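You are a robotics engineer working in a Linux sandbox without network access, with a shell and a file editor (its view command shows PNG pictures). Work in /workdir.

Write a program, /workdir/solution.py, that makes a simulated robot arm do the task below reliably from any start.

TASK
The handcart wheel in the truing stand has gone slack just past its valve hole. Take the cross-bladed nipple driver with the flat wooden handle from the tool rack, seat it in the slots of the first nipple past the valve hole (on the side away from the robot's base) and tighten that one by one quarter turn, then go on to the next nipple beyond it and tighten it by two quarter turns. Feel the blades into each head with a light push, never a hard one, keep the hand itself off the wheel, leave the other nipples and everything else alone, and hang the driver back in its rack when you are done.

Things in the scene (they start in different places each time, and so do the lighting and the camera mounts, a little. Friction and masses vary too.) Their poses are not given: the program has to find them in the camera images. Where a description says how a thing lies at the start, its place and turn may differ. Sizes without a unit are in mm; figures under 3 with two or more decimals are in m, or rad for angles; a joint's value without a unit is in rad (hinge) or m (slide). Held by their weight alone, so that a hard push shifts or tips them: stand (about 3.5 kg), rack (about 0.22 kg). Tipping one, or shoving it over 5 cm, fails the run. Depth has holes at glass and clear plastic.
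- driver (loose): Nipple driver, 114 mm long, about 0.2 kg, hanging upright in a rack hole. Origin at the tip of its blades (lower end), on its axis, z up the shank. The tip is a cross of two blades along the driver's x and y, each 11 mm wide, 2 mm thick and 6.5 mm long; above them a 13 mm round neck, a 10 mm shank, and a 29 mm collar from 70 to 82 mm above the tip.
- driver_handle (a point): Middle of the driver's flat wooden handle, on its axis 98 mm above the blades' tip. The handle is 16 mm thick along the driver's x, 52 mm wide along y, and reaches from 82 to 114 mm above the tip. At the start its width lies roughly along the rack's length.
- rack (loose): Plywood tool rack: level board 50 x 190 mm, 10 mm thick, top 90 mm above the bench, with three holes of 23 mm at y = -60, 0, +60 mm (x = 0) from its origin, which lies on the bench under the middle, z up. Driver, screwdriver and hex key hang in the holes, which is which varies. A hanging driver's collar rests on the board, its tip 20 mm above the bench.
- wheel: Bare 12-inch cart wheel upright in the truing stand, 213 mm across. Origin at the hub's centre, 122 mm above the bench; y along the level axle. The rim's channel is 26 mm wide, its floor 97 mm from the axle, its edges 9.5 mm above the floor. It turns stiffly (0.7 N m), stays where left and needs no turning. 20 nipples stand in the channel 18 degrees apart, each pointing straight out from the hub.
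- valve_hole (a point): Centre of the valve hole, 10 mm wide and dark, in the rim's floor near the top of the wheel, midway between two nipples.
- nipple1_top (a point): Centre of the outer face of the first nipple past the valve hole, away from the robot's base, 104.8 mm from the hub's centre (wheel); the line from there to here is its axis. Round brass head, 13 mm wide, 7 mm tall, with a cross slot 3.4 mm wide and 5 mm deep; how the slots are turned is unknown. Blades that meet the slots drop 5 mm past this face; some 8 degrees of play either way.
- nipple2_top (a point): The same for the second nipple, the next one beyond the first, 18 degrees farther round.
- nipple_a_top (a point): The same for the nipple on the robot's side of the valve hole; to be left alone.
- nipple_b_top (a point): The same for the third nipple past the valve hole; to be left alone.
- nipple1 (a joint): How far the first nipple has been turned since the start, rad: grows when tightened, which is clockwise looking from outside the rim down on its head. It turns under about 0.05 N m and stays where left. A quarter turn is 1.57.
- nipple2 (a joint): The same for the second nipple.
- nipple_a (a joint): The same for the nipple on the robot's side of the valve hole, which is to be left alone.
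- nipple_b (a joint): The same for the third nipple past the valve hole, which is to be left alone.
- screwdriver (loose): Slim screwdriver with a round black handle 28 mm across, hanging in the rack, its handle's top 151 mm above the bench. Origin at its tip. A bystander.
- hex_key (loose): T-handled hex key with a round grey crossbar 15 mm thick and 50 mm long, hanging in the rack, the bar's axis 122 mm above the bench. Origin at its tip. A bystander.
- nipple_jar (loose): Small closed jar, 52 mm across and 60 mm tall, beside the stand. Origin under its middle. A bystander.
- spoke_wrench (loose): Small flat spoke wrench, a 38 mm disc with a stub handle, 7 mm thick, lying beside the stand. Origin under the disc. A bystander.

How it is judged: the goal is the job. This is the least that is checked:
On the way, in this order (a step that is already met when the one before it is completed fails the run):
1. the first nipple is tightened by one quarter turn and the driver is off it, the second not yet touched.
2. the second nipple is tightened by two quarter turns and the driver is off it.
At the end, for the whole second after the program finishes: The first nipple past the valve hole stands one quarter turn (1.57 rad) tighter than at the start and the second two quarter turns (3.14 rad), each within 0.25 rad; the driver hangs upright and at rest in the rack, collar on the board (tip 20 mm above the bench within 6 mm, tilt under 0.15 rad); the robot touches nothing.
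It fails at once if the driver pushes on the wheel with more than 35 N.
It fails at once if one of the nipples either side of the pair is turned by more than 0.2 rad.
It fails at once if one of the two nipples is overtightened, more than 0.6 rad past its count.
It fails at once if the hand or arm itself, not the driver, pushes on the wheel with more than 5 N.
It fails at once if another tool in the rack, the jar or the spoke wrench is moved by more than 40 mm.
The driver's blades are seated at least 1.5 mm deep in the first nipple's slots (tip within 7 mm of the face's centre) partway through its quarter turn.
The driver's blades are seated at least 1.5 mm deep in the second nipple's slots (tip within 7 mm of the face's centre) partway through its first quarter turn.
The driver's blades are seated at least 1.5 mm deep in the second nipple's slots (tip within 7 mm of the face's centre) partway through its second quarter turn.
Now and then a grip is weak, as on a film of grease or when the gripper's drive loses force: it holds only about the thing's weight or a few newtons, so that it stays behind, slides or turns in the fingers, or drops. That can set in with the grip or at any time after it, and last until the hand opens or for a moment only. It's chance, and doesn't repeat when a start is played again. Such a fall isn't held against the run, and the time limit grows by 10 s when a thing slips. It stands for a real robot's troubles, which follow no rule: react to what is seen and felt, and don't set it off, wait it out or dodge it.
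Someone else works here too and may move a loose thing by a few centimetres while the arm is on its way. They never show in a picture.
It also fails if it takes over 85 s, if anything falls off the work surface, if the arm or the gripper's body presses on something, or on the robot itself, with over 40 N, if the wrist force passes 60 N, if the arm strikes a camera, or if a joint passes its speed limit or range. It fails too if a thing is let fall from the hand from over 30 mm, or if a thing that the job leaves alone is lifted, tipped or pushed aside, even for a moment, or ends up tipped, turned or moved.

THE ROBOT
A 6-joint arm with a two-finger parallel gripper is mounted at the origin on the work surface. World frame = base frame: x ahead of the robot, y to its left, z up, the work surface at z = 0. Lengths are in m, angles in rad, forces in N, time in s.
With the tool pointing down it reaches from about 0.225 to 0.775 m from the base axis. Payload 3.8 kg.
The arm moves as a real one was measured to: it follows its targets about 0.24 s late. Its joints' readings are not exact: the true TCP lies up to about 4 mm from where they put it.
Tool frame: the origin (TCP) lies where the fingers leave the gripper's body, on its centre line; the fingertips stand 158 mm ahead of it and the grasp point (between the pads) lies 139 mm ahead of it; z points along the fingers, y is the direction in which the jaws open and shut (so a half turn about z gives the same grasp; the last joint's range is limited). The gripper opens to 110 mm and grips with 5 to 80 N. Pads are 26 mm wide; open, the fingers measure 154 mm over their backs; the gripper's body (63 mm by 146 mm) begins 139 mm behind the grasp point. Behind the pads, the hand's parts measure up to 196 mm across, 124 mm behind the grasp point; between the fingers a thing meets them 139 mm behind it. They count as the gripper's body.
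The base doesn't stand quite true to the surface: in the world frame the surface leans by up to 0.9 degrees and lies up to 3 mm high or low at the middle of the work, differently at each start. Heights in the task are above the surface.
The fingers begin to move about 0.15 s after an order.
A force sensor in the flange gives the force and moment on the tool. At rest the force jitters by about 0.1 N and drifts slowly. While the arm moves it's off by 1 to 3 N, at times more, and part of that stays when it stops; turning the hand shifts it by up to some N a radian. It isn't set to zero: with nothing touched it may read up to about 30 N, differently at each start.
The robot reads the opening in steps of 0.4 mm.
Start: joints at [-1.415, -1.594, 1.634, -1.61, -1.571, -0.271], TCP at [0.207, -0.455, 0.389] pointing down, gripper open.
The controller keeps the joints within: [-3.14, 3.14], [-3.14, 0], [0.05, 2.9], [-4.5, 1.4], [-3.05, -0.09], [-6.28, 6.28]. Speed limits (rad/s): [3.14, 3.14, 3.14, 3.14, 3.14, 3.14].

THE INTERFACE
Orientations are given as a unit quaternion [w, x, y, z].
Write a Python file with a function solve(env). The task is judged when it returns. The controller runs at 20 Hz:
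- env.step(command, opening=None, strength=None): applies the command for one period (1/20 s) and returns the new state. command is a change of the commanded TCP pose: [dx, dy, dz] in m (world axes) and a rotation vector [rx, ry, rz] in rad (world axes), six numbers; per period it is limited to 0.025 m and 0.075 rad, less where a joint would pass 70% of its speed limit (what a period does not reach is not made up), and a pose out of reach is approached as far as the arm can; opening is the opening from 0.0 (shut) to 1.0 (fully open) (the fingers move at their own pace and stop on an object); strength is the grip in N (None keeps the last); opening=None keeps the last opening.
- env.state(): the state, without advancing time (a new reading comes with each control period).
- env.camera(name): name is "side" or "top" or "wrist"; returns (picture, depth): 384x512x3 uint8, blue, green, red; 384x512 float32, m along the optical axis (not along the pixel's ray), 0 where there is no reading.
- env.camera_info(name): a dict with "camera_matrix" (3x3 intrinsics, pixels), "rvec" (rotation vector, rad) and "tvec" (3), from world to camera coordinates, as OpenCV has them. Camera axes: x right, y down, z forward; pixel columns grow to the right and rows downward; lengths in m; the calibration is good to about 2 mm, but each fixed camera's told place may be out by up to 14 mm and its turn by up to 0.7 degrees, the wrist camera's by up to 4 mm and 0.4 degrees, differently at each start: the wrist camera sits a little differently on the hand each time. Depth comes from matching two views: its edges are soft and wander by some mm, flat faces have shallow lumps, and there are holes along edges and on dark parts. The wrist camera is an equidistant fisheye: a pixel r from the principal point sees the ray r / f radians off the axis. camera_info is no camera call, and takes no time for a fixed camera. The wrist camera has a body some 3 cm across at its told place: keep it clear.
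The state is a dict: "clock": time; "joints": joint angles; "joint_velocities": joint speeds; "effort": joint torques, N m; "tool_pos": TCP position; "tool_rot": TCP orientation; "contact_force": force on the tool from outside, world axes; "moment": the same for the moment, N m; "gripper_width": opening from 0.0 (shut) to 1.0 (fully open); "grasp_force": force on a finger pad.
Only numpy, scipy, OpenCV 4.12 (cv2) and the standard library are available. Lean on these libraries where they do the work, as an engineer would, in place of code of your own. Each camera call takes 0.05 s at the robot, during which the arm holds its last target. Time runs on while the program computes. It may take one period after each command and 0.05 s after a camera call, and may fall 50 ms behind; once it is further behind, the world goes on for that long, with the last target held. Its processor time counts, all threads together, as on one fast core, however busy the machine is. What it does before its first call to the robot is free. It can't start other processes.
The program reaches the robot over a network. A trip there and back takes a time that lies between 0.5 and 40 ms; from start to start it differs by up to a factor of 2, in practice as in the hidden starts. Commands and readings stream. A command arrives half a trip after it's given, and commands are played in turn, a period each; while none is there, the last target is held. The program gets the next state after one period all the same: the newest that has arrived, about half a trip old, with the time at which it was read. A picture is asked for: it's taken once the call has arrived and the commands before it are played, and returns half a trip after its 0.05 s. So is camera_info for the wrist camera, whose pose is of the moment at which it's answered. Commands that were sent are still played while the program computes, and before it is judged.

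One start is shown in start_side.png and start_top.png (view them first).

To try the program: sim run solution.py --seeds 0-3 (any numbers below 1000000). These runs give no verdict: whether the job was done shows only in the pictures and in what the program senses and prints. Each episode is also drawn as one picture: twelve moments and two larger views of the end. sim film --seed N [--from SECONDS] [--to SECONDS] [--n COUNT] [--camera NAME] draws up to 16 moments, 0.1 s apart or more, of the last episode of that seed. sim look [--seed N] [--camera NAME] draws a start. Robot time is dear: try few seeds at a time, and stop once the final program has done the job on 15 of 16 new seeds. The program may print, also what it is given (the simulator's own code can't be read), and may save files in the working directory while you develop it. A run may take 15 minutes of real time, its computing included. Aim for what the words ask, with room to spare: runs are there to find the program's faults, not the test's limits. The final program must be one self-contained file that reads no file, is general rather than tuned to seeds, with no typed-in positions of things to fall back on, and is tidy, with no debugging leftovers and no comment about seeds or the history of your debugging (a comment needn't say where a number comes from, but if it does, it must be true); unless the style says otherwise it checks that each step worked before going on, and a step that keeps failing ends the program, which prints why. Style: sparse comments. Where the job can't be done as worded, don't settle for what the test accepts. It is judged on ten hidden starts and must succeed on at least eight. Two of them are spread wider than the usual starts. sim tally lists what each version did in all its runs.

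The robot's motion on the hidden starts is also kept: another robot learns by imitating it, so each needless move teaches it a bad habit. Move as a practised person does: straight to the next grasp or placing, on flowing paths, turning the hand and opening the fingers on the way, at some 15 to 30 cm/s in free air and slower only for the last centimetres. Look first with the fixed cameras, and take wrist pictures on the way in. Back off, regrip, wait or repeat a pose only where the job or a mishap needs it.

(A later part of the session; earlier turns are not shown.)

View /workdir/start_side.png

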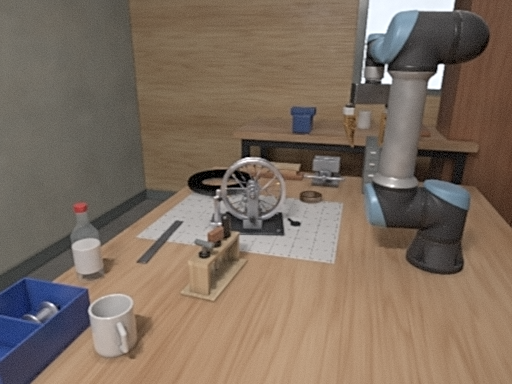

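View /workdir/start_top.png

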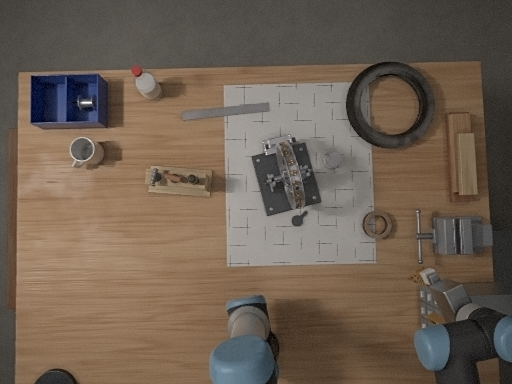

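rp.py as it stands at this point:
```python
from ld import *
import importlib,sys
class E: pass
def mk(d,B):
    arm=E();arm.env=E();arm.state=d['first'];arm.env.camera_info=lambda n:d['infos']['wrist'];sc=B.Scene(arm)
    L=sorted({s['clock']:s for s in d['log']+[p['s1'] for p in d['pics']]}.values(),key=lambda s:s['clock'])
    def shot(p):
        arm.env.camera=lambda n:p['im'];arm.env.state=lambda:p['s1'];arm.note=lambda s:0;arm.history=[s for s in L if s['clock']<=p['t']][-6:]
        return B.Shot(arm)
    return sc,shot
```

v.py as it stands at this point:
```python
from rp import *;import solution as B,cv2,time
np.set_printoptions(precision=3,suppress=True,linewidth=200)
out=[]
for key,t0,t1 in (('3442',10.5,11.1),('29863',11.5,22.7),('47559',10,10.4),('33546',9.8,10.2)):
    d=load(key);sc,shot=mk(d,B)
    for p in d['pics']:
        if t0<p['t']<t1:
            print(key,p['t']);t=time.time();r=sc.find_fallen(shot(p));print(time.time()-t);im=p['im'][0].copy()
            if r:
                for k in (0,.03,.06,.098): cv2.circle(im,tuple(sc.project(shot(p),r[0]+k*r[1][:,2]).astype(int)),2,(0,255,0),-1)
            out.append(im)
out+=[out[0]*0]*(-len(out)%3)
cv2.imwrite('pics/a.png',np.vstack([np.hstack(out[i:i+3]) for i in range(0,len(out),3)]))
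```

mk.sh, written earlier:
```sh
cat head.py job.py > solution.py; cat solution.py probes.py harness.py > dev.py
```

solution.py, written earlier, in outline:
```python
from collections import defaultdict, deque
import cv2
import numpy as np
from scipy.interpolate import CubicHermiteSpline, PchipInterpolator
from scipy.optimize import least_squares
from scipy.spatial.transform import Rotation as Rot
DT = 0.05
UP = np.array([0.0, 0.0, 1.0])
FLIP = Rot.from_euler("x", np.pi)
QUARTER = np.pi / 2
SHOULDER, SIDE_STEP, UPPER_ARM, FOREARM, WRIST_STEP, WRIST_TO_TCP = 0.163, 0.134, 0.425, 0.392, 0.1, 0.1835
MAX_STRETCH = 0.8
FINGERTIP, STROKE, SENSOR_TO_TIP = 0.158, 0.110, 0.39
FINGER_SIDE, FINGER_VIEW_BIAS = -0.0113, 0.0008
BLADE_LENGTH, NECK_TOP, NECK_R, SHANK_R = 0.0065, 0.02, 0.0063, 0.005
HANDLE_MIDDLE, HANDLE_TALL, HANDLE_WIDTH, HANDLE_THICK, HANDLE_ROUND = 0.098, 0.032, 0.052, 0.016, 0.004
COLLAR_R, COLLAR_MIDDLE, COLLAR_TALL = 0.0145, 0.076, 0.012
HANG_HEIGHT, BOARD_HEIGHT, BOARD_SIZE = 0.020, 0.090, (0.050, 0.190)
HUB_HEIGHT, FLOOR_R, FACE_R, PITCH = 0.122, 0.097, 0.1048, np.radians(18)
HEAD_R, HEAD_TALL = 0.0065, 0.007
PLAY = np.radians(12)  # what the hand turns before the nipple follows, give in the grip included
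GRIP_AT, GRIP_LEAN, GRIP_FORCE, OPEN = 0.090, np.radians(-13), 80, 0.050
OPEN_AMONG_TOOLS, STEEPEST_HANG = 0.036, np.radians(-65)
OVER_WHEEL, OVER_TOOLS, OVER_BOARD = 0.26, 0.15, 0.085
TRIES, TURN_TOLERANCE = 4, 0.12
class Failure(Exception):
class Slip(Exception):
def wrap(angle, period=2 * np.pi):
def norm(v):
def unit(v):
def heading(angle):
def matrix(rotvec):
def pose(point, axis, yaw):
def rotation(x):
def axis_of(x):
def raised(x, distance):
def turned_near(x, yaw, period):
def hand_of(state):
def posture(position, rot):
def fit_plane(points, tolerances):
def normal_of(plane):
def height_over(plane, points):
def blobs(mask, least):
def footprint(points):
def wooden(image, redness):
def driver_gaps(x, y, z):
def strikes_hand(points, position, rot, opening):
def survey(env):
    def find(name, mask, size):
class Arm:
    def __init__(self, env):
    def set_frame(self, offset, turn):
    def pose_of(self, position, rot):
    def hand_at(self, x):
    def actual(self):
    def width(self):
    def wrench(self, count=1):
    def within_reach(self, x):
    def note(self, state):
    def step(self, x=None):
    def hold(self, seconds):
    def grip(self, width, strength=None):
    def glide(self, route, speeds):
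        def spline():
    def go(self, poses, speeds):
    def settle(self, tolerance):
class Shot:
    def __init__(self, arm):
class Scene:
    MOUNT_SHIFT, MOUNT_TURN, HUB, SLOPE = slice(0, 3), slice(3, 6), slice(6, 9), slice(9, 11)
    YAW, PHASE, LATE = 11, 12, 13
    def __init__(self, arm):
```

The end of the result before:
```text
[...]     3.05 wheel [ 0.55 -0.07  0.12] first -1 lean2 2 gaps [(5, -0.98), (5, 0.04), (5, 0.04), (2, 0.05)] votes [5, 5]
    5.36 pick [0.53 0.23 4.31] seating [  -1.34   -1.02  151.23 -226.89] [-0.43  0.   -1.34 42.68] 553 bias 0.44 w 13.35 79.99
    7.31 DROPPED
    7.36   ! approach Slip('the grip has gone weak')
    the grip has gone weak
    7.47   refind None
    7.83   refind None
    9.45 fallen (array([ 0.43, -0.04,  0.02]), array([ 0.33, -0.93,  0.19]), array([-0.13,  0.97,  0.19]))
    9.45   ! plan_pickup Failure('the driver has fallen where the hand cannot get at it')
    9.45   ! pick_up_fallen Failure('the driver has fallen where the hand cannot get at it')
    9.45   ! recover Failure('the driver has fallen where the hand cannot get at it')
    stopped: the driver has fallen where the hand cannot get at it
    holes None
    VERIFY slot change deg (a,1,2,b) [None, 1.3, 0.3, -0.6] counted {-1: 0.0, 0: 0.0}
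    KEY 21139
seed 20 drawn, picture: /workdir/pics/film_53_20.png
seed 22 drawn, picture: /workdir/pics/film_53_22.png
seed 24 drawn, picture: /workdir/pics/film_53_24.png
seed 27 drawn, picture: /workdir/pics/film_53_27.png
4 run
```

```bash
cd /workdir; cat > v.py <<'E'
from rp import *;import solution as B,cv2,time
from scipy.spatial.transform import Rotation as Rot
np.set_printoptions(precision=3,suppress=True,linewidth=200)
out=[]
for key,t in (('3442',13.65),('45837',16.77),('47559',10.23),('21139',9.45)):
    d=load(key);sc,shot=mk(d,B);p=min(d['pics'],key=lambda p:abs(p['t']-t));s=shot(p)
    mid,ax,th=sc.find_fallen(s);rod=ax[:,2];jaws=B.unit(np.cross(B.UP,rod));im=p['im'][0].copy()
    for sw,col in ((-56,(0,0,255)),(-100,(255,0,0))):
        f=np.cos(np.radians(sw))*rod+np.sin(np.radians(sw))*np.cross(rod,jaws);R=np.c_[np.cross(jaws,f),jaws,f];pos=mid+.004*f-.158*f
        x,y,z=((th-pos)@R).T;x,y=abs(x),abs(y);o=.07
        fi=(z<.158)&(z>0)&(x<.017)&(y>o/2-.003)&(y<o/2+.01+.12*(.158-z));b=(z<.04)&(z>-.1)&(x<.05)&(y<.11);w=(z<-.03)&(z>-.26)&(np.hypot(x,y)<.1)
        print(key,sw,fi.sum(),b.sum(),w.sum(),np.percentile(th[fi][:,2]-mid[2],[0,50,100]) if fi.any() else '')
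        for uv in sc.project(s,th[fi|b|w]).astype(int): im[uv[1],uv[0]]=col
    out.append(im)
cv2.imwrite('pics/a.png',cv2.resize(np.vstack([np.hstack(out[:2]),np.hstack(out[2:])]),None,fx=1.6,fy=1.6))
E
python3 v.py
```

View /workdir/pics/a.png

```text
3442 -56 100 0 0 [-0.005  0.015  0.042]
3442 -100 89 0 0 [-0.003  0.019  0.043]
45837 -56 120 0 0 [-0.005  0.017  0.044]
45837 -100 59 0 0 [-0.004  0.011  0.041]
47559 -56 2 18 12 [0.067 0.088 0.109]
47559 -100 0 64 56 
21139 -56 393 104 12 [-0.012  0.044  0.09 ]
21139 -100 3 1199 693 [-0.003  0.01   0.036]
```

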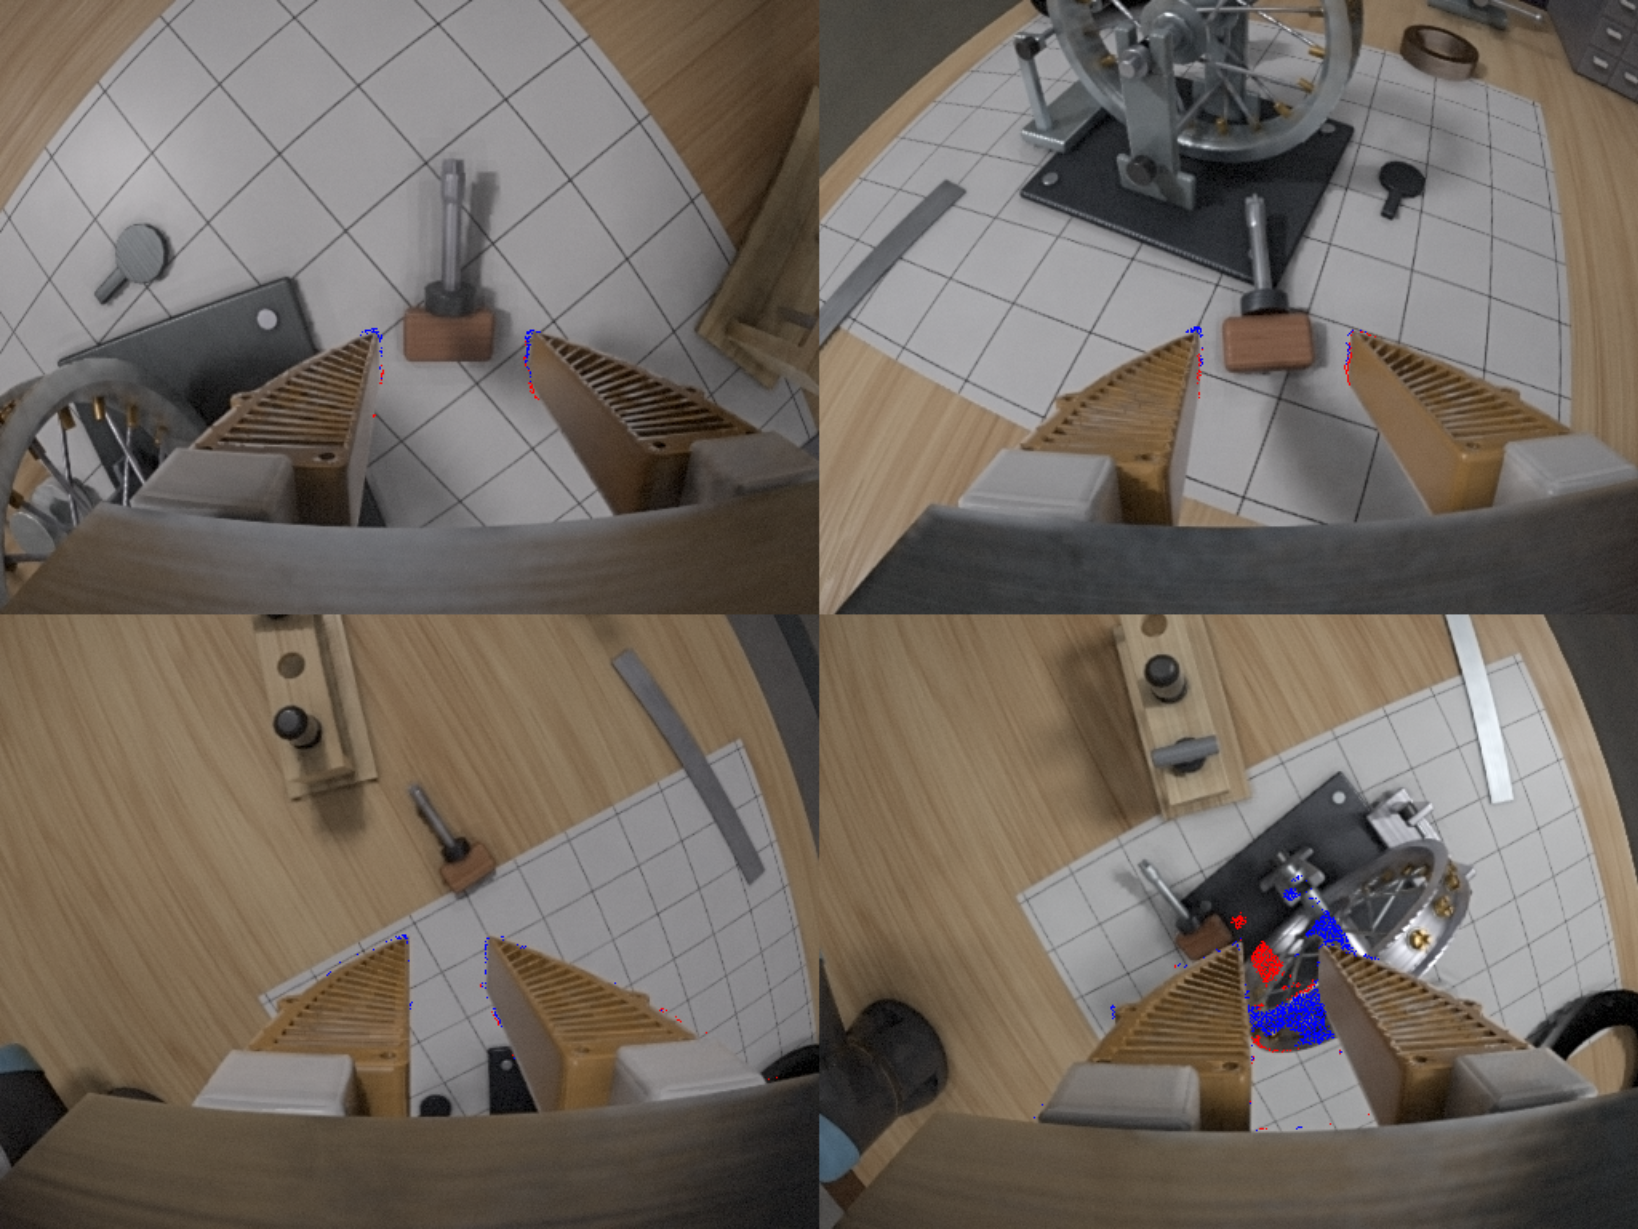

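```bash
cd /workdir && cat head.py
```

```bash
cd /workdir && cat job.py
```

```bash
cd /workdir && cat mk.sh probes.py harness.py drop.py dropx.py ed.py; ls
```

```text
"""Tighten two spoke nipples with the cross-bladed driver, then hang the driver back in its rack.

The hand grips the handle at a slight lean, which lets the wrist camera see the driver's tip beside
the nipples. The slots' angles are read from the pictures; the last millimetres are felt.
"""
from collections import defaultdict, deque

import cv2
import numpy as np
from scipy.interpolate import CubicHermiteSpline, PchipInterpolator
from scipy.optimize import least_squares
from scipy.spatial.transform import Rotation as Rot

cv2.setNumThreads(1)

DT = 0.05
UP = np.array([0.0, 0.0, 1.0])
FLIP = Rot.from_euler("x", np.pi)
QUARTER = np.pi / 2

# The robot.
SHOULDER, SIDE_STEP, UPPER_ARM, FOREARM, WRIST_STEP, WRIST_TO_TCP = 0.163, 0.134, 0.425, 0.392, 0.1, 0.1835
MAX_STRETCH = 0.8
FINGERTIP, STROKE, SENSOR_TO_TIP = 0.158, 0.110, 0.39
FINGER_SIDE, FINGER_VIEW_BIAS = -0.0113, 0.0008

# The things; heights on the driver are from its tip.
BLADE_LENGTH, NECK_TOP, NECK_R, SHANK_R = 0.0065, 0.02, 0.0063, 0.005
HANDLE_MIDDLE, HANDLE_TALL, HANDLE_WIDTH, HANDLE_THICK, HANDLE_ROUND = 0.098, 0.032, 0.052, 0.016, 0.004
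COLLAR_R, COLLAR_MIDDLE, COLLAR_TALL = 0.0145, 0.076, 0.012
HANG_HEIGHT, BOARD_HEIGHT, BOARD_SIZE = 0.020, 0.090, (0.050, 0.190)
HUB_HEIGHT, FLOOR_R, FACE_R, PITCH = 0.122, 0.097, 0.1048, np.radians(18)
HEAD_R, HEAD_TALL = 0.0065, 0.007
PLAY = np.radians(12)  # what the hand turns before the nipple follows, give in the grip included

# The way of working.
GRIP_AT, GRIP_LEAN, GRIP_FORCE, OPEN = 0.090, np.radians(-13), 80, 0.050
OPEN_AMONG_TOOLS, STEEPEST_HANG = 0.036, np.radians(-65)
OVER_WHEEL, OVER_TOOLS, OVER_BOARD = 0.26, 0.15, 0.085
TRIES, TURN_TOLERANCE = 4, 0.12


class Failure(Exception):
    """A step that cannot be completed."""


class Slip(Exception):
    """The driver has moved in the fingers or left them."""


def wrap(angle, period=2 * np.pi):
    return (angle + period / 2) % period - period / 2


def norm(v):
    return np.linalg.norm(v, axis=-1)


def unit(v):
    return v / norm(v)[..., None]


def heading(angle):
    return np.array([np.cos(angle), np.sin(angle), 0.0])


def matrix(rotvec):
    return cv2.Rodrigues(np.array(rotvec, float))[0]


def pose(point, axis, yaw):
    """A pose as six numbers: position, lean of the upward axis (a level rotation vector), yaw about it."""
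    side = np.array([-axis[1], axis[0]])
    return np.r_[point, side * np.arctan2(norm(side), axis[2]) / max(norm(side), 1e-12), yaw]


def rotation(x):
    return Rot.from_rotvec([x[3], x[4], 0]) * Rot.from_rotvec([0, 0, x[5]]) * FLIP


def axis_of(x):
    return matrix([x[3], x[4], 0])[:, 2]


def raised(x, distance):
    return np.r_[x[:3] + distance * axis_of(x), x[3:]]


def turned_near(x, yaw, period):
    """The pose among x's equals, a period apart in yaw, that is nearest to yaw."""
    return np.r_[x[:5], yaw + wrap(x[5] - yaw, period)]


def hand_of(state):
    return state["tool_pos"], Rot.from_quat(state["tool_rot"], scalar_first=True)


def posture(position, rot):
    """Shoulder-to-wrist stretch and the joint angles (but for signs and offsets) of a hand pose."""
    x, y, z = rot.as_matrix().T
    wrist = position - WRIST_TO_TCP * z
    base = np.arctan2(wrist[1], wrist[0]) - np.arcsin(min(SIDE_STEP / norm(wrist[:2]), 1))
    ahead, across = heading(base), heading(base + QUARTER)
    link = unit(np.cross(z, across))
    out, up = (wrist - WRIST_STEP * link) @ ahead, wrist[2] - WRIST_STEP * link[2] - SHOULDER
    stretch = np.hypot(out, up)
    elbow = np.arccos(np.clip((stretch ** 2 - UPPER_ARM ** 2 - FOREARM ** 2) / (2 * UPPER_ARM * FOREARM), -1, 1))
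    lift = np.arctan2(up, out) + elbow / 2
    pitch = np.arctan2(link[2], link @ ahead) - lift + elbow
    return stretch, np.array([base, lift, elbow, pitch, np.arccos(z @ across), np.arctan2(link @ y, link @ x)])


def fit_plane(points, tolerances):
    """Coefficients of z = a x + b y + c through the bulk of the points."""
    design = np.c_[points[:, :2], np.ones(len(points))]
    keep = np.ones(len(points), bool)
    for tolerance in tolerances:
        plane = np.linalg.lstsq(design[keep], points[keep, 2], rcond=None)[0]
        keep = np.abs(design @ plane - points[:, 2]) < tolerance
    return plane


def normal_of(plane):
    return unit(np.array([-plane[0], -plane[1], 1.0]))


def height_over(plane, points):
    return points[..., 2] - points[..., 0] * plane[0] - points[..., 1] * plane[1] - plane[2]


def blobs(mask, least):
    """The connected parts of a mask that have at least so many pixels, small gaps bridged."""
    closed = cv2.morphologyEx(mask.astype(np.uint8), cv2.MORPH_CLOSE, np.ones((3, 3)))
    count, labels, stats, _ = cv2.connectedComponentsWithStats(closed)
    return [(labels == i) & mask for i in range(1, count) if stats[i, cv2.CC_STAT_AREA] >= least]


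def footprint(points):
    """Centre, (short, long) size and direction of the long side of the enclosing rectangle."""
    centre, size, angle = cv2.minAreaRect(points[:, :2].astype(np.float32))
    return np.array(centre), np.sort(size), np.radians(angle + 90 * (size[1] > size[0]))


def wooden(image, redness):
    _, green, red = cv2.split(cv2.GaussianBlur(image, (0, 0), 1).astype(np.float32))
    return red - green > redness * (red + green + 20)


def driver_gaps(x, y, z):
    """Distances from the driver's surface, and where the shank is nearest.

    x runs along the handle's width and z from the handle's middle to the tip.
    """
    corner = np.abs(np.c_[x, y, z]) - np.array([HANDLE_WIDTH, HANDLE_THICK, HANDLE_TALL]) / 2 + HANDLE_ROUND
    handle = norm(corner.clip(0)) + corner.max(1).clip(None, 0) - HANDLE_ROUND
    radius, height = np.hypot(x, y), HANDLE_MIDDLE - z
    collar = np.maximum(radius - COLLAR_R, np.abs(height - COLLAR_MIDDLE) - COLLAR_TALL / 2)
    shank = radius - np.where(height < NECK_TOP, NECK_R, SHANK_R)
    on_shank = (height > BLADE_LENGTH) & (height < COLLAR_MIDDLE - COLLAR_TALL)
    return np.where(on_shank, shank, np.minimum(handle, collar)), on_shank


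def strikes_hand(points, position, rot, opening):
    """Whether any of the points lies in the way of the hand as it advances to a pose along its fingers."""
    x, y, z = rot.inv().apply(points - position).T
    x, y = np.abs(x), np.abs(y)
    fingers = (z < FINGERTIP) & (z > 0) & (x < 0.017) & (y > opening / 2 - 0.003) & (y < opening / 2 + 0.01 + 0.12 * (FINGERTIP - z))
    body = (z < 0.04) & (z > -0.1) & (x < 0.05) & (y < 0.11)
    wrist = (z < -0.03) & (z > -0.26) & (np.hypot(x, y) < 0.1)
    return (fingers | body | wrist).sum() > 8


def survey(env):
    """Rough (centre, direction) of the wheel, its direction away from the base, and of the rack."""
    depth, info = env.camera("top")[1], env.camera_info("top")
    pixels = np.dstack([*np.meshgrid(np.arange(512), np.arange(384)), np.ones_like(depth)])
    local = pixels @ np.linalg.inv(info["camera_matrix"]).T * np.where(depth > 0, depth, np.nan)[..., None]
    points = (local - info["tvec"]) @ matrix(info["rvec"])
    reach = norm(points[..., :2])
    near = (points[..., 0] > 0.1) & (reach > 0.22) & (reach < 0.92)
    plane = fit_plane(points[near & (np.abs(points[..., 2]) < 0.05)][::9], (0.02, 0.01, 0.006))
    height = np.where(near, height_over(plane, points), np.nan)

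    def find(name, mask, size):
        prints = [footprint(points[blob]) for blob in blobs(mask, 200)]
        centre, found, angle = min(prints, key=lambda p: np.abs(p[1] - size).sum(), default=(0, np.inf, 0))
        if np.abs(found - np.array(size)).sum() > 0.07:
            raise Failure(f"the top camera shows no {name}")
        return centre, angle

    wheel, angle = find("wheel", (height > 0.17) & (height < 0.25), (0.035, 0.175))
    rack = find("rack", (norm(points[..., :2] - wheel) > 0.115) & (height > 0.07) & (height < 0.16), BOARD_SIZE)
    outward = np.arctan2(wheel[1], wheel[0])
    return (wheel, outward + wrap(angle - outward, np.pi)), rack


class Arm:
    """Drives a work frame fixed to the hand: at the fingertips, or at the tip of the driver held."""

    def __init__(self, env):
        self.env = env
        self.state = env.state()
        self.history = deque([self.state], maxlen=6)
        self.target = hand_of(self.state)
        self.opening = self.strength = self.guard = None
        self.v = np.zeros(6)
        self.x = np.r_[np.zeros(5), self.state["joints"][0] - self.state["joints"][5] + np.pi]
        self.set_frame(FINGERTIP * UP, Rot.identity())

    def set_frame(self, offset, turn):
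        self.offset, self.turn = offset, turn
        self.x = self.pose_of(*self.target)

    def pose_of(self, position, rot):
        frame = rot * self.turn
        x = pose(position + rot.apply(self.offset), frame.apply(-UP), 0.0)
        x[5] = (Rot.from_rotvec([x[3], x[4], 0]).inv() * frame * FLIP).as_rotvec()[2]
        return turned_near(x, self.x[5], 2 * np.pi)

    def hand_at(self, x):
        rot = rotation(x) * self.turn.inv()
        return x[:3] - rot.apply(self.offset), rot

    @property
    def actual(self):
        return self.pose_of(*hand_of(self.state))

    @property
    def width(self):
        return self.state["gripper_width"] * STROKE

    def wrench(self, count=1):
        return np.mean([np.r_[s["contact_force"], s["moment"]] for s in list(self.history)[-count:]], 0)

    def within_reach(self, x):
        """The pose, leaned back towards the base about its point as far as the arm's length demands."""
        back = np.r_[0, 0, 0, unit(np.array([x[1], -x[0]])), 0]
        for _ in range(4):
            excess = posture(*self.hand_at(x))[0] - MAX_STRETCH
            if excess < 2e-4:
                break
            x = x + back * excess / 0.37
        return x

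    def note(self, state):
        if state["clock"] > self.state["clock"]:
            self.history.append(state)
        self.state = state

    def step(self, x=None):
        """One period towards x, within the controller's limits so that it cuts nothing off."""
        change = np.zeros(6) if x is None else self.within_reach(x) - self.x
        joints = wrap(posture(*self.hand_at(self.x + change))[1] - posture(*self.target)[1])
        shift = self.hand_at(self.x + change)[0] - self.target[0]
        change /= max(1, norm(shift) / 0.023, norm(change[3:]) / 0.07, np.abs(joints).max() / 0.09)
        self.x, self.v = self.x + change, change / DT
        position, rot = self.hand_at(self.x)
        command = np.r_[position - self.target[0], (rot * self.target[1].inv()).as_rotvec()]
        self.target = position, rot
        self.note(self.env.step(command, self.opening, self.strength))
        if self.guard:
            self.guard()

    def hold(self, seconds):
        for _ in range(round(seconds / DT)):
            self.step()

    def grip(self, width, strength=None):
        self.opening, self.strength = width / STROKE, strength

    def glide(self, route, speeds):
        """Flow through the poses that route() lists, following it as it is revised.

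        Yields the number of the leg after each period, so that the caller can watch and break off.
        """
        start, start_velocity = self.x, self.v
        knots = np.array([start, *route()])
        legs = np.diff(knots, axis=0)
        spans = np.maximum(np.maximum(norm(legs[:, :3]) / speeds, norm(legs[:, 3:]) / 0.9), 0.2)
        spans[0] += 0.2 * (norm(start_velocity[:3]) < 0.03)
        times = np.r_[0, np.cumsum(spans)]

        def spline():
            slopes = PchipInterpolator(times, knots)(times, 1)
            slopes[0], slopes[-1] = start_velocity, 0.0
            return CubicHermiteSpline(times, knots, slopes)

        path, t, lag, clock = spline(), 0.0, np.zeros(6), self.state["clock"]
        while t < times[-1]:
            t = min(t + DT + min(self.state["clock"] - clock, DT), times[-1])
            self.step(path(t) + lag)
            self.v, clock, sent = path(t, 1), self.state["clock"], self.x
            yield int(np.searchsorted(times[1:-1], t))
            revised = np.array([start, *route()])
            if not np.array_equal(revised, knots):
                lag, knots = lag + path(t), revised
                path = spline()
                lag -= path(t)
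            lag = 0.7 * (lag + self.x - sent)
        goal, creep = self.within_reach(knots[-1]), np.repeat([0.003, 0.04], 3)
        for _ in range(40):
            if np.abs(goal - self.x).max() < 2e-4:
                break
            self.step(self.x + np.clip(goal - self.x, -creep, creep))
        self.v = np.zeros(6)

    def go(self, poses, speeds):
        for _ in self.glide(lambda: poses, speeds):
            pass

    def settle(self, tolerance):
        for _ in range(30):
            gap = self.actual - self.x
            if norm(gap[:3]) < tolerance and norm(gap[3:]) < 10 * tolerance:
                return
            self.step()
        raise Failure("the arm does not reach its target")


class Shot:
    """A wrist picture with the hand's pose and velocity at the moment it was taken."""

    def __init__(self, arm):
        self.image, self.depth = arm.env.camera("wrist")
        arm.note(arm.env.state())
        clocks = np.array([s["clock"] for s in arm.history])
        moment = clocks[-1] - DT
        i = np.clip(np.searchsorted(clocks, moment), 1, len(clocks) - 1)
        (p0, r0), (p1, r1) = hand_of(arm.history[i - 1]), hand_of(arm.history[i])
        span, since = clocks[i] - clocks[i - 1], moment - clocks[i - 1]
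        self.velocity, self.spin = (p1 - p0) / span, (r1 * r0.inv()).as_rotvec() / span
        self.position = p0 + self.velocity * since
        self.rot = matrix(self.spin * since) @ r0.as_matrix()
        self.hidden = np.empty((0, 2))


class Scene:
    """Kalman estimate of the wrist camera's mount and timing, the bench's lean and the wheel's pose."""

    MOUNT_SHIFT, MOUNT_TURN, HUB, SLOPE = slice(0, 3), slice(3, 6), slice(6, 9), slice(9, 11)
    YAW, PHASE, LATE = 11, 12, 13

    def __init__(self, arm):
        info = arm.env.camera_info("wrist")
        position, rot = hand_of(arm.state)
        to_camera = Rot.from_rotvec(info["rvec"])
        self.mount = rot.inv().apply(-to_camera.inv().apply(info["tvec"]) - position)
        self.mount_rot = (rot.inv() * to_camera.inv()).as_matrix()
        self.focal, self.centre = info["camera_matrix"][0, 0], info["camera_matrix"][:2, 2]
        off = (np.dstack(np.meshgrid(np.arange(512), np.arange(384))) - self.centre) / self.focal
        angle = norm(off)[..., None] + 1e-9
        self.rays = np.dstack([off / angle * np.tan(angle), np.ones_like(angle)]).astype(np.float32)
        self.s = np.zeros(14)
        self.cov = np.diag(np.r_[[0.0025] * 3, [0.004] * 3, [0.01] * 3, [0.015] * 2, 0.1, 0.1, 0.006] ** 2)
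        self.last_seen_from = self.grip_y = None
        self.gap_shade = defaultdict(list)
        self.slot_votes = defaultdict(list)

    def camera(self, shot, s=None, late=0.0):
        """The camera's position and axes in the world."""
        s = self.s if s is None else s
< truncated lines 362-489 >
...ted + grid[blob].mean(0) * scale

    def correct(self, shot, heads, plane):
        """Iterated Kalman update from the heads' pixels and the bench as the camera sees it."""
        origin, axes = self.camera(shot)
        normal = normal_of(plane)
        seen = np.r_[np.ravel(list(heads.values())), (normal @ axes)[:2], height_over(plane, origin) * normal[2]]

        def predict(s, late=0.0):
            points = np.array([self.on_wheel(i, FACE_R - HEAD_TALL / 2, s) for i in heads]).reshape(-1, 3)
            origin, axes = self.camera(shot, s, late)
            normal = normal_of(s[self.SLOPE])
            return np.r_[self.project(shot, points, s, late).ravel(), (normal @ axes)[:2],
                         (origin - s[self.HUB]) @ normal + HUB_HEIGHT]

        # The joints' errors change as the arm travels, so the world seems to wander a little.
        travel = 0.0 if self.last_seen_from is None else norm(shot.position - self.last_seen_from)
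        self.last_seen_from = shot.position
        self.cov[self.HUB, self.HUB] += np.eye(3) * 0.0015 ** 2 * travel
        self.cov[self.SLOPE, self.SLOPE] += np.eye(2) * 0.002 ** 2 * travel
        noise = np.r_[np.repeat([0.2 + 0.6 * self.view_angle(shot, i) ** 2 for i in heads], 2), 0.001, 0.001, 0.0006]
        s = self.s
        for _ in range(2):
            base = predict(s)
            slope = np.array([(predict(s + 1e-5 * e) - base) / 1e-5 for e in np.eye(len(s))]).T
            jitter = predict(s, 0.004) - base
            spread = slope @ self.cov @ slope.T + np.diag(noise ** 2) + np.outer(jitter, jitter)
            gain = np.linalg.solve(spread, slope @ self.cov).T
            s = self.s + gain @ (seen - base + slope @ (s - self.s))
        self.s, self.cov = s, self.cov - gain @ spread @ gain.T

    def watch_wheel(self, shot, guess=None):
        """Take in one picture of the wheel; returns the number of heads measured."""
        image = cv2.GaussianBlur(shot.image.astype(np.float32), (0, 0), 0.7)
        blue, green, red = cv2.split(image)
        brass = (red - blue) / (red + green + blue + 30)
        plane = self.bench(shot)
        if self.last_seen_from is None and not self.acquire(shot, brass, plane, *guess):
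            return 0
        heads = {i: self.head_pixel(shot, brass, i) for i in range(-4, 5) if self.in_view(shot, i)}
        heads = {i: pixel for i, pixel in heads.items() if pixel is not None}
        if len(heads) < (3 if self.last_seen_from is None else 1):
            return 0
        self.correct(shot, heads, plane)

        shade = np.log(cv2.cvtColor(shot.image, cv2.COLOR_BGR2GRAY).astype(np.float32) + 10)
        shift = np.mean([p - self.project(shot, self.on_wheel(i, FACE_R - HEAD_TALL / 2)) for i, p in heads.items()], 0)
        for i in heads:
            ring = self.sample(shot, shade, self.disc(i, FACE_R, [0.003, 0.004, 0.005]), shift).mean(0)
            self.slot_votes[i].append(-ring @ np.exp(4j * np.arange(32) * np.pi / 16) / 32)
        for gap in np.arange(-3.5, 4):
            if self.in_view(shot, gap):
                values = self.sample(shot, shade, self.disc(gap, FLOOR_R, [0.002, 0.003, 0.0075]), shift)
                self.gap_shade[gap].append(values[:2].mean() - np.median(values[2]))
        return len(heads)

    def first_nipple(self):
        """Index of the nipple just past the valve hole, or None while the hole isn't plain."""
        ranked = sorted((np.median(v), gap) for gap, v in self.gap_shade.items() if len(v) >= 2)
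        if len(ranked) < 2 or ranked[0][0] > -0.2 or ranked[1][0] - ranked[0][0] < 0.15:
            return None
        return round(ranked[0][1] + 0.5)

    def slot_angle(self, index):
        """Angle of a nipple's slots, anticlockwise from along the rim, modulo a quarter turn."""
        return np.angle(np.sum(self.slot_votes[index])) / 4

    def seat(self, index, slot_angle):
        """Pose of blades that lie on a nipple's face, in line with slots at that angle."""
        axes = self.nipple_axes(index)
        x = pose(self.on_wheel(index, FACE_R), axes[:, 2], 0.0)
        level = matrix([-x[3], -x[4], 0]) @ axes @ heading(slot_angle)
        x[5] = np.arctan2(level[1], level[0])
        return x

    def find_handle(self, shot, near):
        """Pose of the driver hanging near a place, from its handle's top face, or None."""
        plane, points = self.bench(shot), self.cloud(shot)
        top = HANDLE_MIDDLE + HANDLE_TALL / 2
        for blob in blobs(wooden(shot.image, 0.07) & (np.abs(height_over(plane, points) - HANG_HEIGHT - top) < 0.004), 150):
            face = points[blob][:, :2].astype(float)
            centre, length = face.mean(0), np.linalg.eigh(np.cov(face.T))[1][:, 1]
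            misfit = np.abs(footprint(face)[1] - [HANDLE_THICK - 0.002, HANDLE_WIDTH - 0.002]).sum()
            if misfit < 0.009 and norm(centre - near[:2]) < 0.16:
                # Seen aslant, the rounded face loses its far end.
                centre += 0.01 * length * (length @ unit(np.r_[centre, HANG_HEIGHT + top] - self.camera(shot)[0])[:2])
                tip = np.r_[centre, plane @ [*centre, 1] + HANG_HEIGHT + top] - top * normal_of(plane)
                return pose(tip, normal_of(plane), np.arctan2(length[1], length[0]))
        return None

    def find_hole(self, shot, near):
        """Where the driver's tip hangs in the empty hole of the rack near a place, or None."""
        plane = self.bench(shot)
        steps = np.dstack(np.meshgrid(*[np.arange(-85, 86)] * 2))
        places = steps * 0.001 + near[:2]
        board = np.dstack([places, places @ plane[:2] + plane[2] + BOARD_HEIGHT])
        pixels = self.project(shot, board).astype(np.float32)
        height = cv2.remap(height_over(plane, self.cloud(shot)), pixels, None, cv2.INTER_NEAREST) - BOARD_HEIGHT
        level, through = np.abs(height) < 0.004, ~(height > -0.004)
        radius = norm(steps[65:106, 65:106])
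        ring, disc = (radius > 15) & (radius < 20), radius < 9
        match = (cv2.filter2D(level.astype(np.float32), -1, ring / ring.sum())
                 * cv2.filter2D(through.astype(np.float32), -1, disc / disc.sum()))
        if match.max() < 0.75:
            return None
        hole = board[through & (norm(steps - steps.reshape(-1, 2)[match.argmax()]) < 15)].mean(0)
        if (norm(shot.hidden - self.project(shot, hole)) < 16).any():
            return None
        # Seen aslant, the hole's far wall makes it look nearer.
        sight = hole - self.camera(shot)[0]
        hole[:2] -= 0.003 * sight[:2] / sight[2]
        return hole - (BOARD_HEIGHT - HANG_HEIGHT) * normal_of(plane)

    def find_fallen(self, shot):
        """(Handle's middle, axes, other things' points) of a driver lying on the bench, or None."""
        plane, points = self.bench(shot), self.cloud(shot)
        height = height_over(plane, points)
        for blob in blobs(wooden(shot.image, 0.09) & (height > 0.008) & (height < 0.07), 170):
            handle = points[blob].astype(float)
            if not 0.024 < footprint(handle)[1][1] < 0.075:
                continue
            middle = handle.mean(0) - 0.01 * UP
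            others = points[(norm(points - middle) < 0.11) & (height > 0.004) & ~blob].astype(float)

            def rod_score(direction):
                along = (others - middle) @ direction
                off = (others - middle - np.outer(along, direction))[(along > 0.035) & (along < 0.095)]
                return np.sum(norm(off) < 0.009) - 2 * np.sum((np.abs(norm(off) - 0.016) < 0.004) & (off[:, 2] > -0.002))

            rod = max((unit(heading(a) + rise * UP) for a in np.radians(np.arange(0, 360, 6)) for rise in (-0.25, -0.1, 0.1, 0.3)),
                      key=rod_score)
            along = (others - middle) @ rod
            near = np.r_[handle, others[(along > 0.02) & (norm(others - middle - np.outer(along, rod)) < 0.015)]]
            near = near[::len(near) // 700 + 1]
            level = unit(np.cross(UP, rod))
            axes = np.c_[level, np.cross(rod, level), rod]

            def gaps(w):
                return driver_gaps(*((near - w[:3]) @ axes @ matrix(w[3:])).T)

            fits = [least_squares(lambda w: gaps(w)[0], np.r_[middle - drop * UP, 0, 0, roll], loss="cauchy", f_scale=0.002,
                                  x_scale=[1, 1, 1, 15, 15, 40], max_nfev=15) for roll, drop in ((0.3, 0), (-0.3, 0), (QUARTER, 0.012))]
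            w = min(fits, key=lambda fit: fit.cost).x
            misfit, on_shank = gaps(w)
            close = np.abs(misfit) < 0.002
            if close.mean() > 0.7 and np.sum(close & on_shank) > 0.08 * len(near):
                axes = axes @ matrix(w[3:])
                things = points[height > 0.005].astype(float)
                outside = (driver_gaps(*((things - w[:3]) @ axes).T)[0] > 0.008) & (((things - shot.position) @ shot.rot)[:, 2] > 0.17)
                return w[:3], axes, things[outside]
        return None


class Hold:
    """How the driver sits in the fingers, in the hand's frame as the told camera mount has it.

    A seating is the middle of the handle (x, y, z) and the driver's swing about the hand's y;
    thick is the handle's size between the jaws.
    """

    WINDOW = np.s_[70:300, 245:325]
    SHIFTS = np.dstack(np.meshgrid(*[np.arange(-14, 15) * 0.25] * 2)).reshape(-1, 2)

    def __init__(self, scene, seating, thick=HANDLE_THICK, earlier=None):
        self.scene, self.seating, self.thick = scene, seating, thick
        self.fits, self.outline = [], None
        self.depth_bias = earlier.depth_bias if earlier else 0.0
        # How well the neck's outline fits at each shift, in pixels, from where the depth puts it.
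        self.score = -1.5 * norm(self.SHIFTS - earlier.shift) ** 2 if earlier else -0.06 * norm(self.SHIFTS) ** 2

    @property
    def shift(self):
        return self.SHIFTS[self.score.argmax()]

    @staticmethod
    def tip(seating):
        return seating[:3] + HANDLE_MIDDLE * matrix([0, seating[3], 0])[:, 2]

    def gaps(self, points, seating):
        x, y, z = ((points - seating[:3]) @ matrix([0, seating[3], 0])).T
        return driver_gaps(x, y, z) if self.thick == HANDLE_THICK else driver_gaps(y, x, z)

    def between_fingers(self, shot):
        depth = shot.depth[self.WINDOW]
        points = (self.scene.rays[self.WINDOW] * depth[..., None])[depth > 0] @ self.scene.mount_rot.T + self.scene.mount
        return points[(np.abs(points[:, 1] - self.seating[1]) < 0.0045) & (points[:, 2] > 0.06) & (points[:, 2] < 0.27)]

    def fit(self, points, start, reach):
        """Fit to the points within reach of a seating; returns it with its counts on handle and shank."""
        points, seating = points[np.abs(self.gaps(points, start)[0]) < reach], start.copy()
        if len(points) < 50:
            return seating, 0, 0
        for scale in (reach / 2, 0.001):
            seating[[0, 2, 3]] = least_squares(lambda v: self.gaps(points, np.insert(v, 1, start[1]))[0], seating[[0, 2, 3]],
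                                               loss="cauchy", f_scale=scale, x_scale=[1, 1, 20], max_nfev=7).x
        gaps, on_shank = self.gaps(points, seating)
        close = np.abs(gaps) < 0.001
        return seating, (close & ~on_shank).sum(), (close & on_shank).sum()

    def pixels(self, points):
        return self.scene.pixels((points - self.scene.mount) @ self.scene.mount_rot)

    def gauge(self, shot):
        """Learn the depth's bias from a picture of the driver hanging at its known height."""
        seating = self.fit(self.between_fingers(shot), self.seating, 0.006)[0]
        self.depth_bias = np.clip((seating - self.seating)[:3] @ matrix([0, seating[3], 0])[:, 2], -0.003, 0.003)

    def watch(self, shot):
        """Take in a picture; False if the driver no longer sits as it did."""
        seating, on_handle, on_shank = self.fit(self.between_fingers(shot), self.seating, 0.006)
        self.dbg = seating, on_handle, on_shank
        moved = np.abs(seating - self.seating) > ([0.0018, 1, 0.0012, 0.035] if len(self.fits) > 1 else [0.004, 1, 0.003, 0.08])
        if on_handle < 200 or moved.any():
            return False
        if on_shank > 40 and len(self.fits) < 10:
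            self.fits.append(seating)
            self.seating = np.median(self.fits, 0)
            if len(self.fits) > 1:
                self.trace(shot)
        shot.hidden = self.pixels(np.linspace(self.tip(self.seating), self.seating[:3], 12))
        return True

    def trace(self, shot):
        """Add the picture's evidence of where the neck's outline lies."""
        if self.outline is None:
            tip, up = self.tip(self.seating), -matrix([0, self.seating[3], 0])[:, 2]
            side = unit(np.cross(up, self.scene.mount - tip))
            arc = [np.cos(a) * np.cross(side, up) + sign * np.sin(a) * side
                   for sign in (-1, 1) for a in np.radians(np.arange(20, 90, 7))]
            outward = np.array(arc + [side, -side] * 5)
            heights = np.r_[[BLADE_LENGTH] * len(arc), np.linspace(0.008, 0.016, 10)]
            edge = tip + np.outer(heights, up) + NECK_R * outward
            self.outline = tip, self.pixels(edge), unit(self.pixels(edge + 0.001 * outward) - self.pixels(edge))
        _, edge, normals = self.outline
        grey = cv2.cvtColor(shot.image, cv2.COLOR_BGR2GRAY).astype(np.float32)
        inner, outer = (cv2.remap(grey, (self.SHIFTS[:, None] + edge + d * normals).astype(np.float32), None, cv2.INTER_CUBIC)
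                        for d in (-0.8, 0.8))
        self.score += np.log(np.abs(outer - inner) + 3).mean(1)

    def frame(self):
        """The driver's tip and turn in the true frame of the hand."""
        scene, tip = self.scene, self.tip(self.seating)
        ray = unit(tip - scene.mount)
        if len(self.fits) > 2:
            off = (self.pixels(self.outline[0]) + self.shift - scene.centre) / scene.focal
            ray = scene.mount_rot @ np.r_[unit(off) * np.sin(norm(off)), np.cos(norm(off))]
        tip = ray * (norm(tip - scene.mount) - self.depth_bias)
        fix = scene.mount_rot @ matrix(scene.s[scene.MOUNT_TURN]) @ scene.mount_rot.T
        swing = self.seating[3] + Rot.from_matrix(fix).as_rotvec()[1]
        return scene.mount + scene.s[scene.MOUNT_SHIFT] + fix @ tip, Rot.from_rotvec([0, swing, 0])

    def refind(self, shot):
        """A new Hold for a driver that has shifted, or None if it is not between the fingers."""
        points = self.between_fingers(shot)[::2]
        starts = [self.seating + [0, 0, z, swing] for z in (-0.012, 0, 0.012) for swing in (-0.25, 0, 0.25)]
        starts.sort(key=lambda s: np.minimum(np.abs(self.gaps(points, s)[0]), 0.008).sum())
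        seating, on_handle, _ = max((self.fit(points, s, 0.012) for s in starts[:2]), key=lambda f: f[1] + f[2])
        likely = on_handle > 70 and (np.abs(seating - self.seating) < [0.025, 1, 0.028, 0.7]).all()
        return Hold(self.scene, seating, self.thick, self) if likely else None
```

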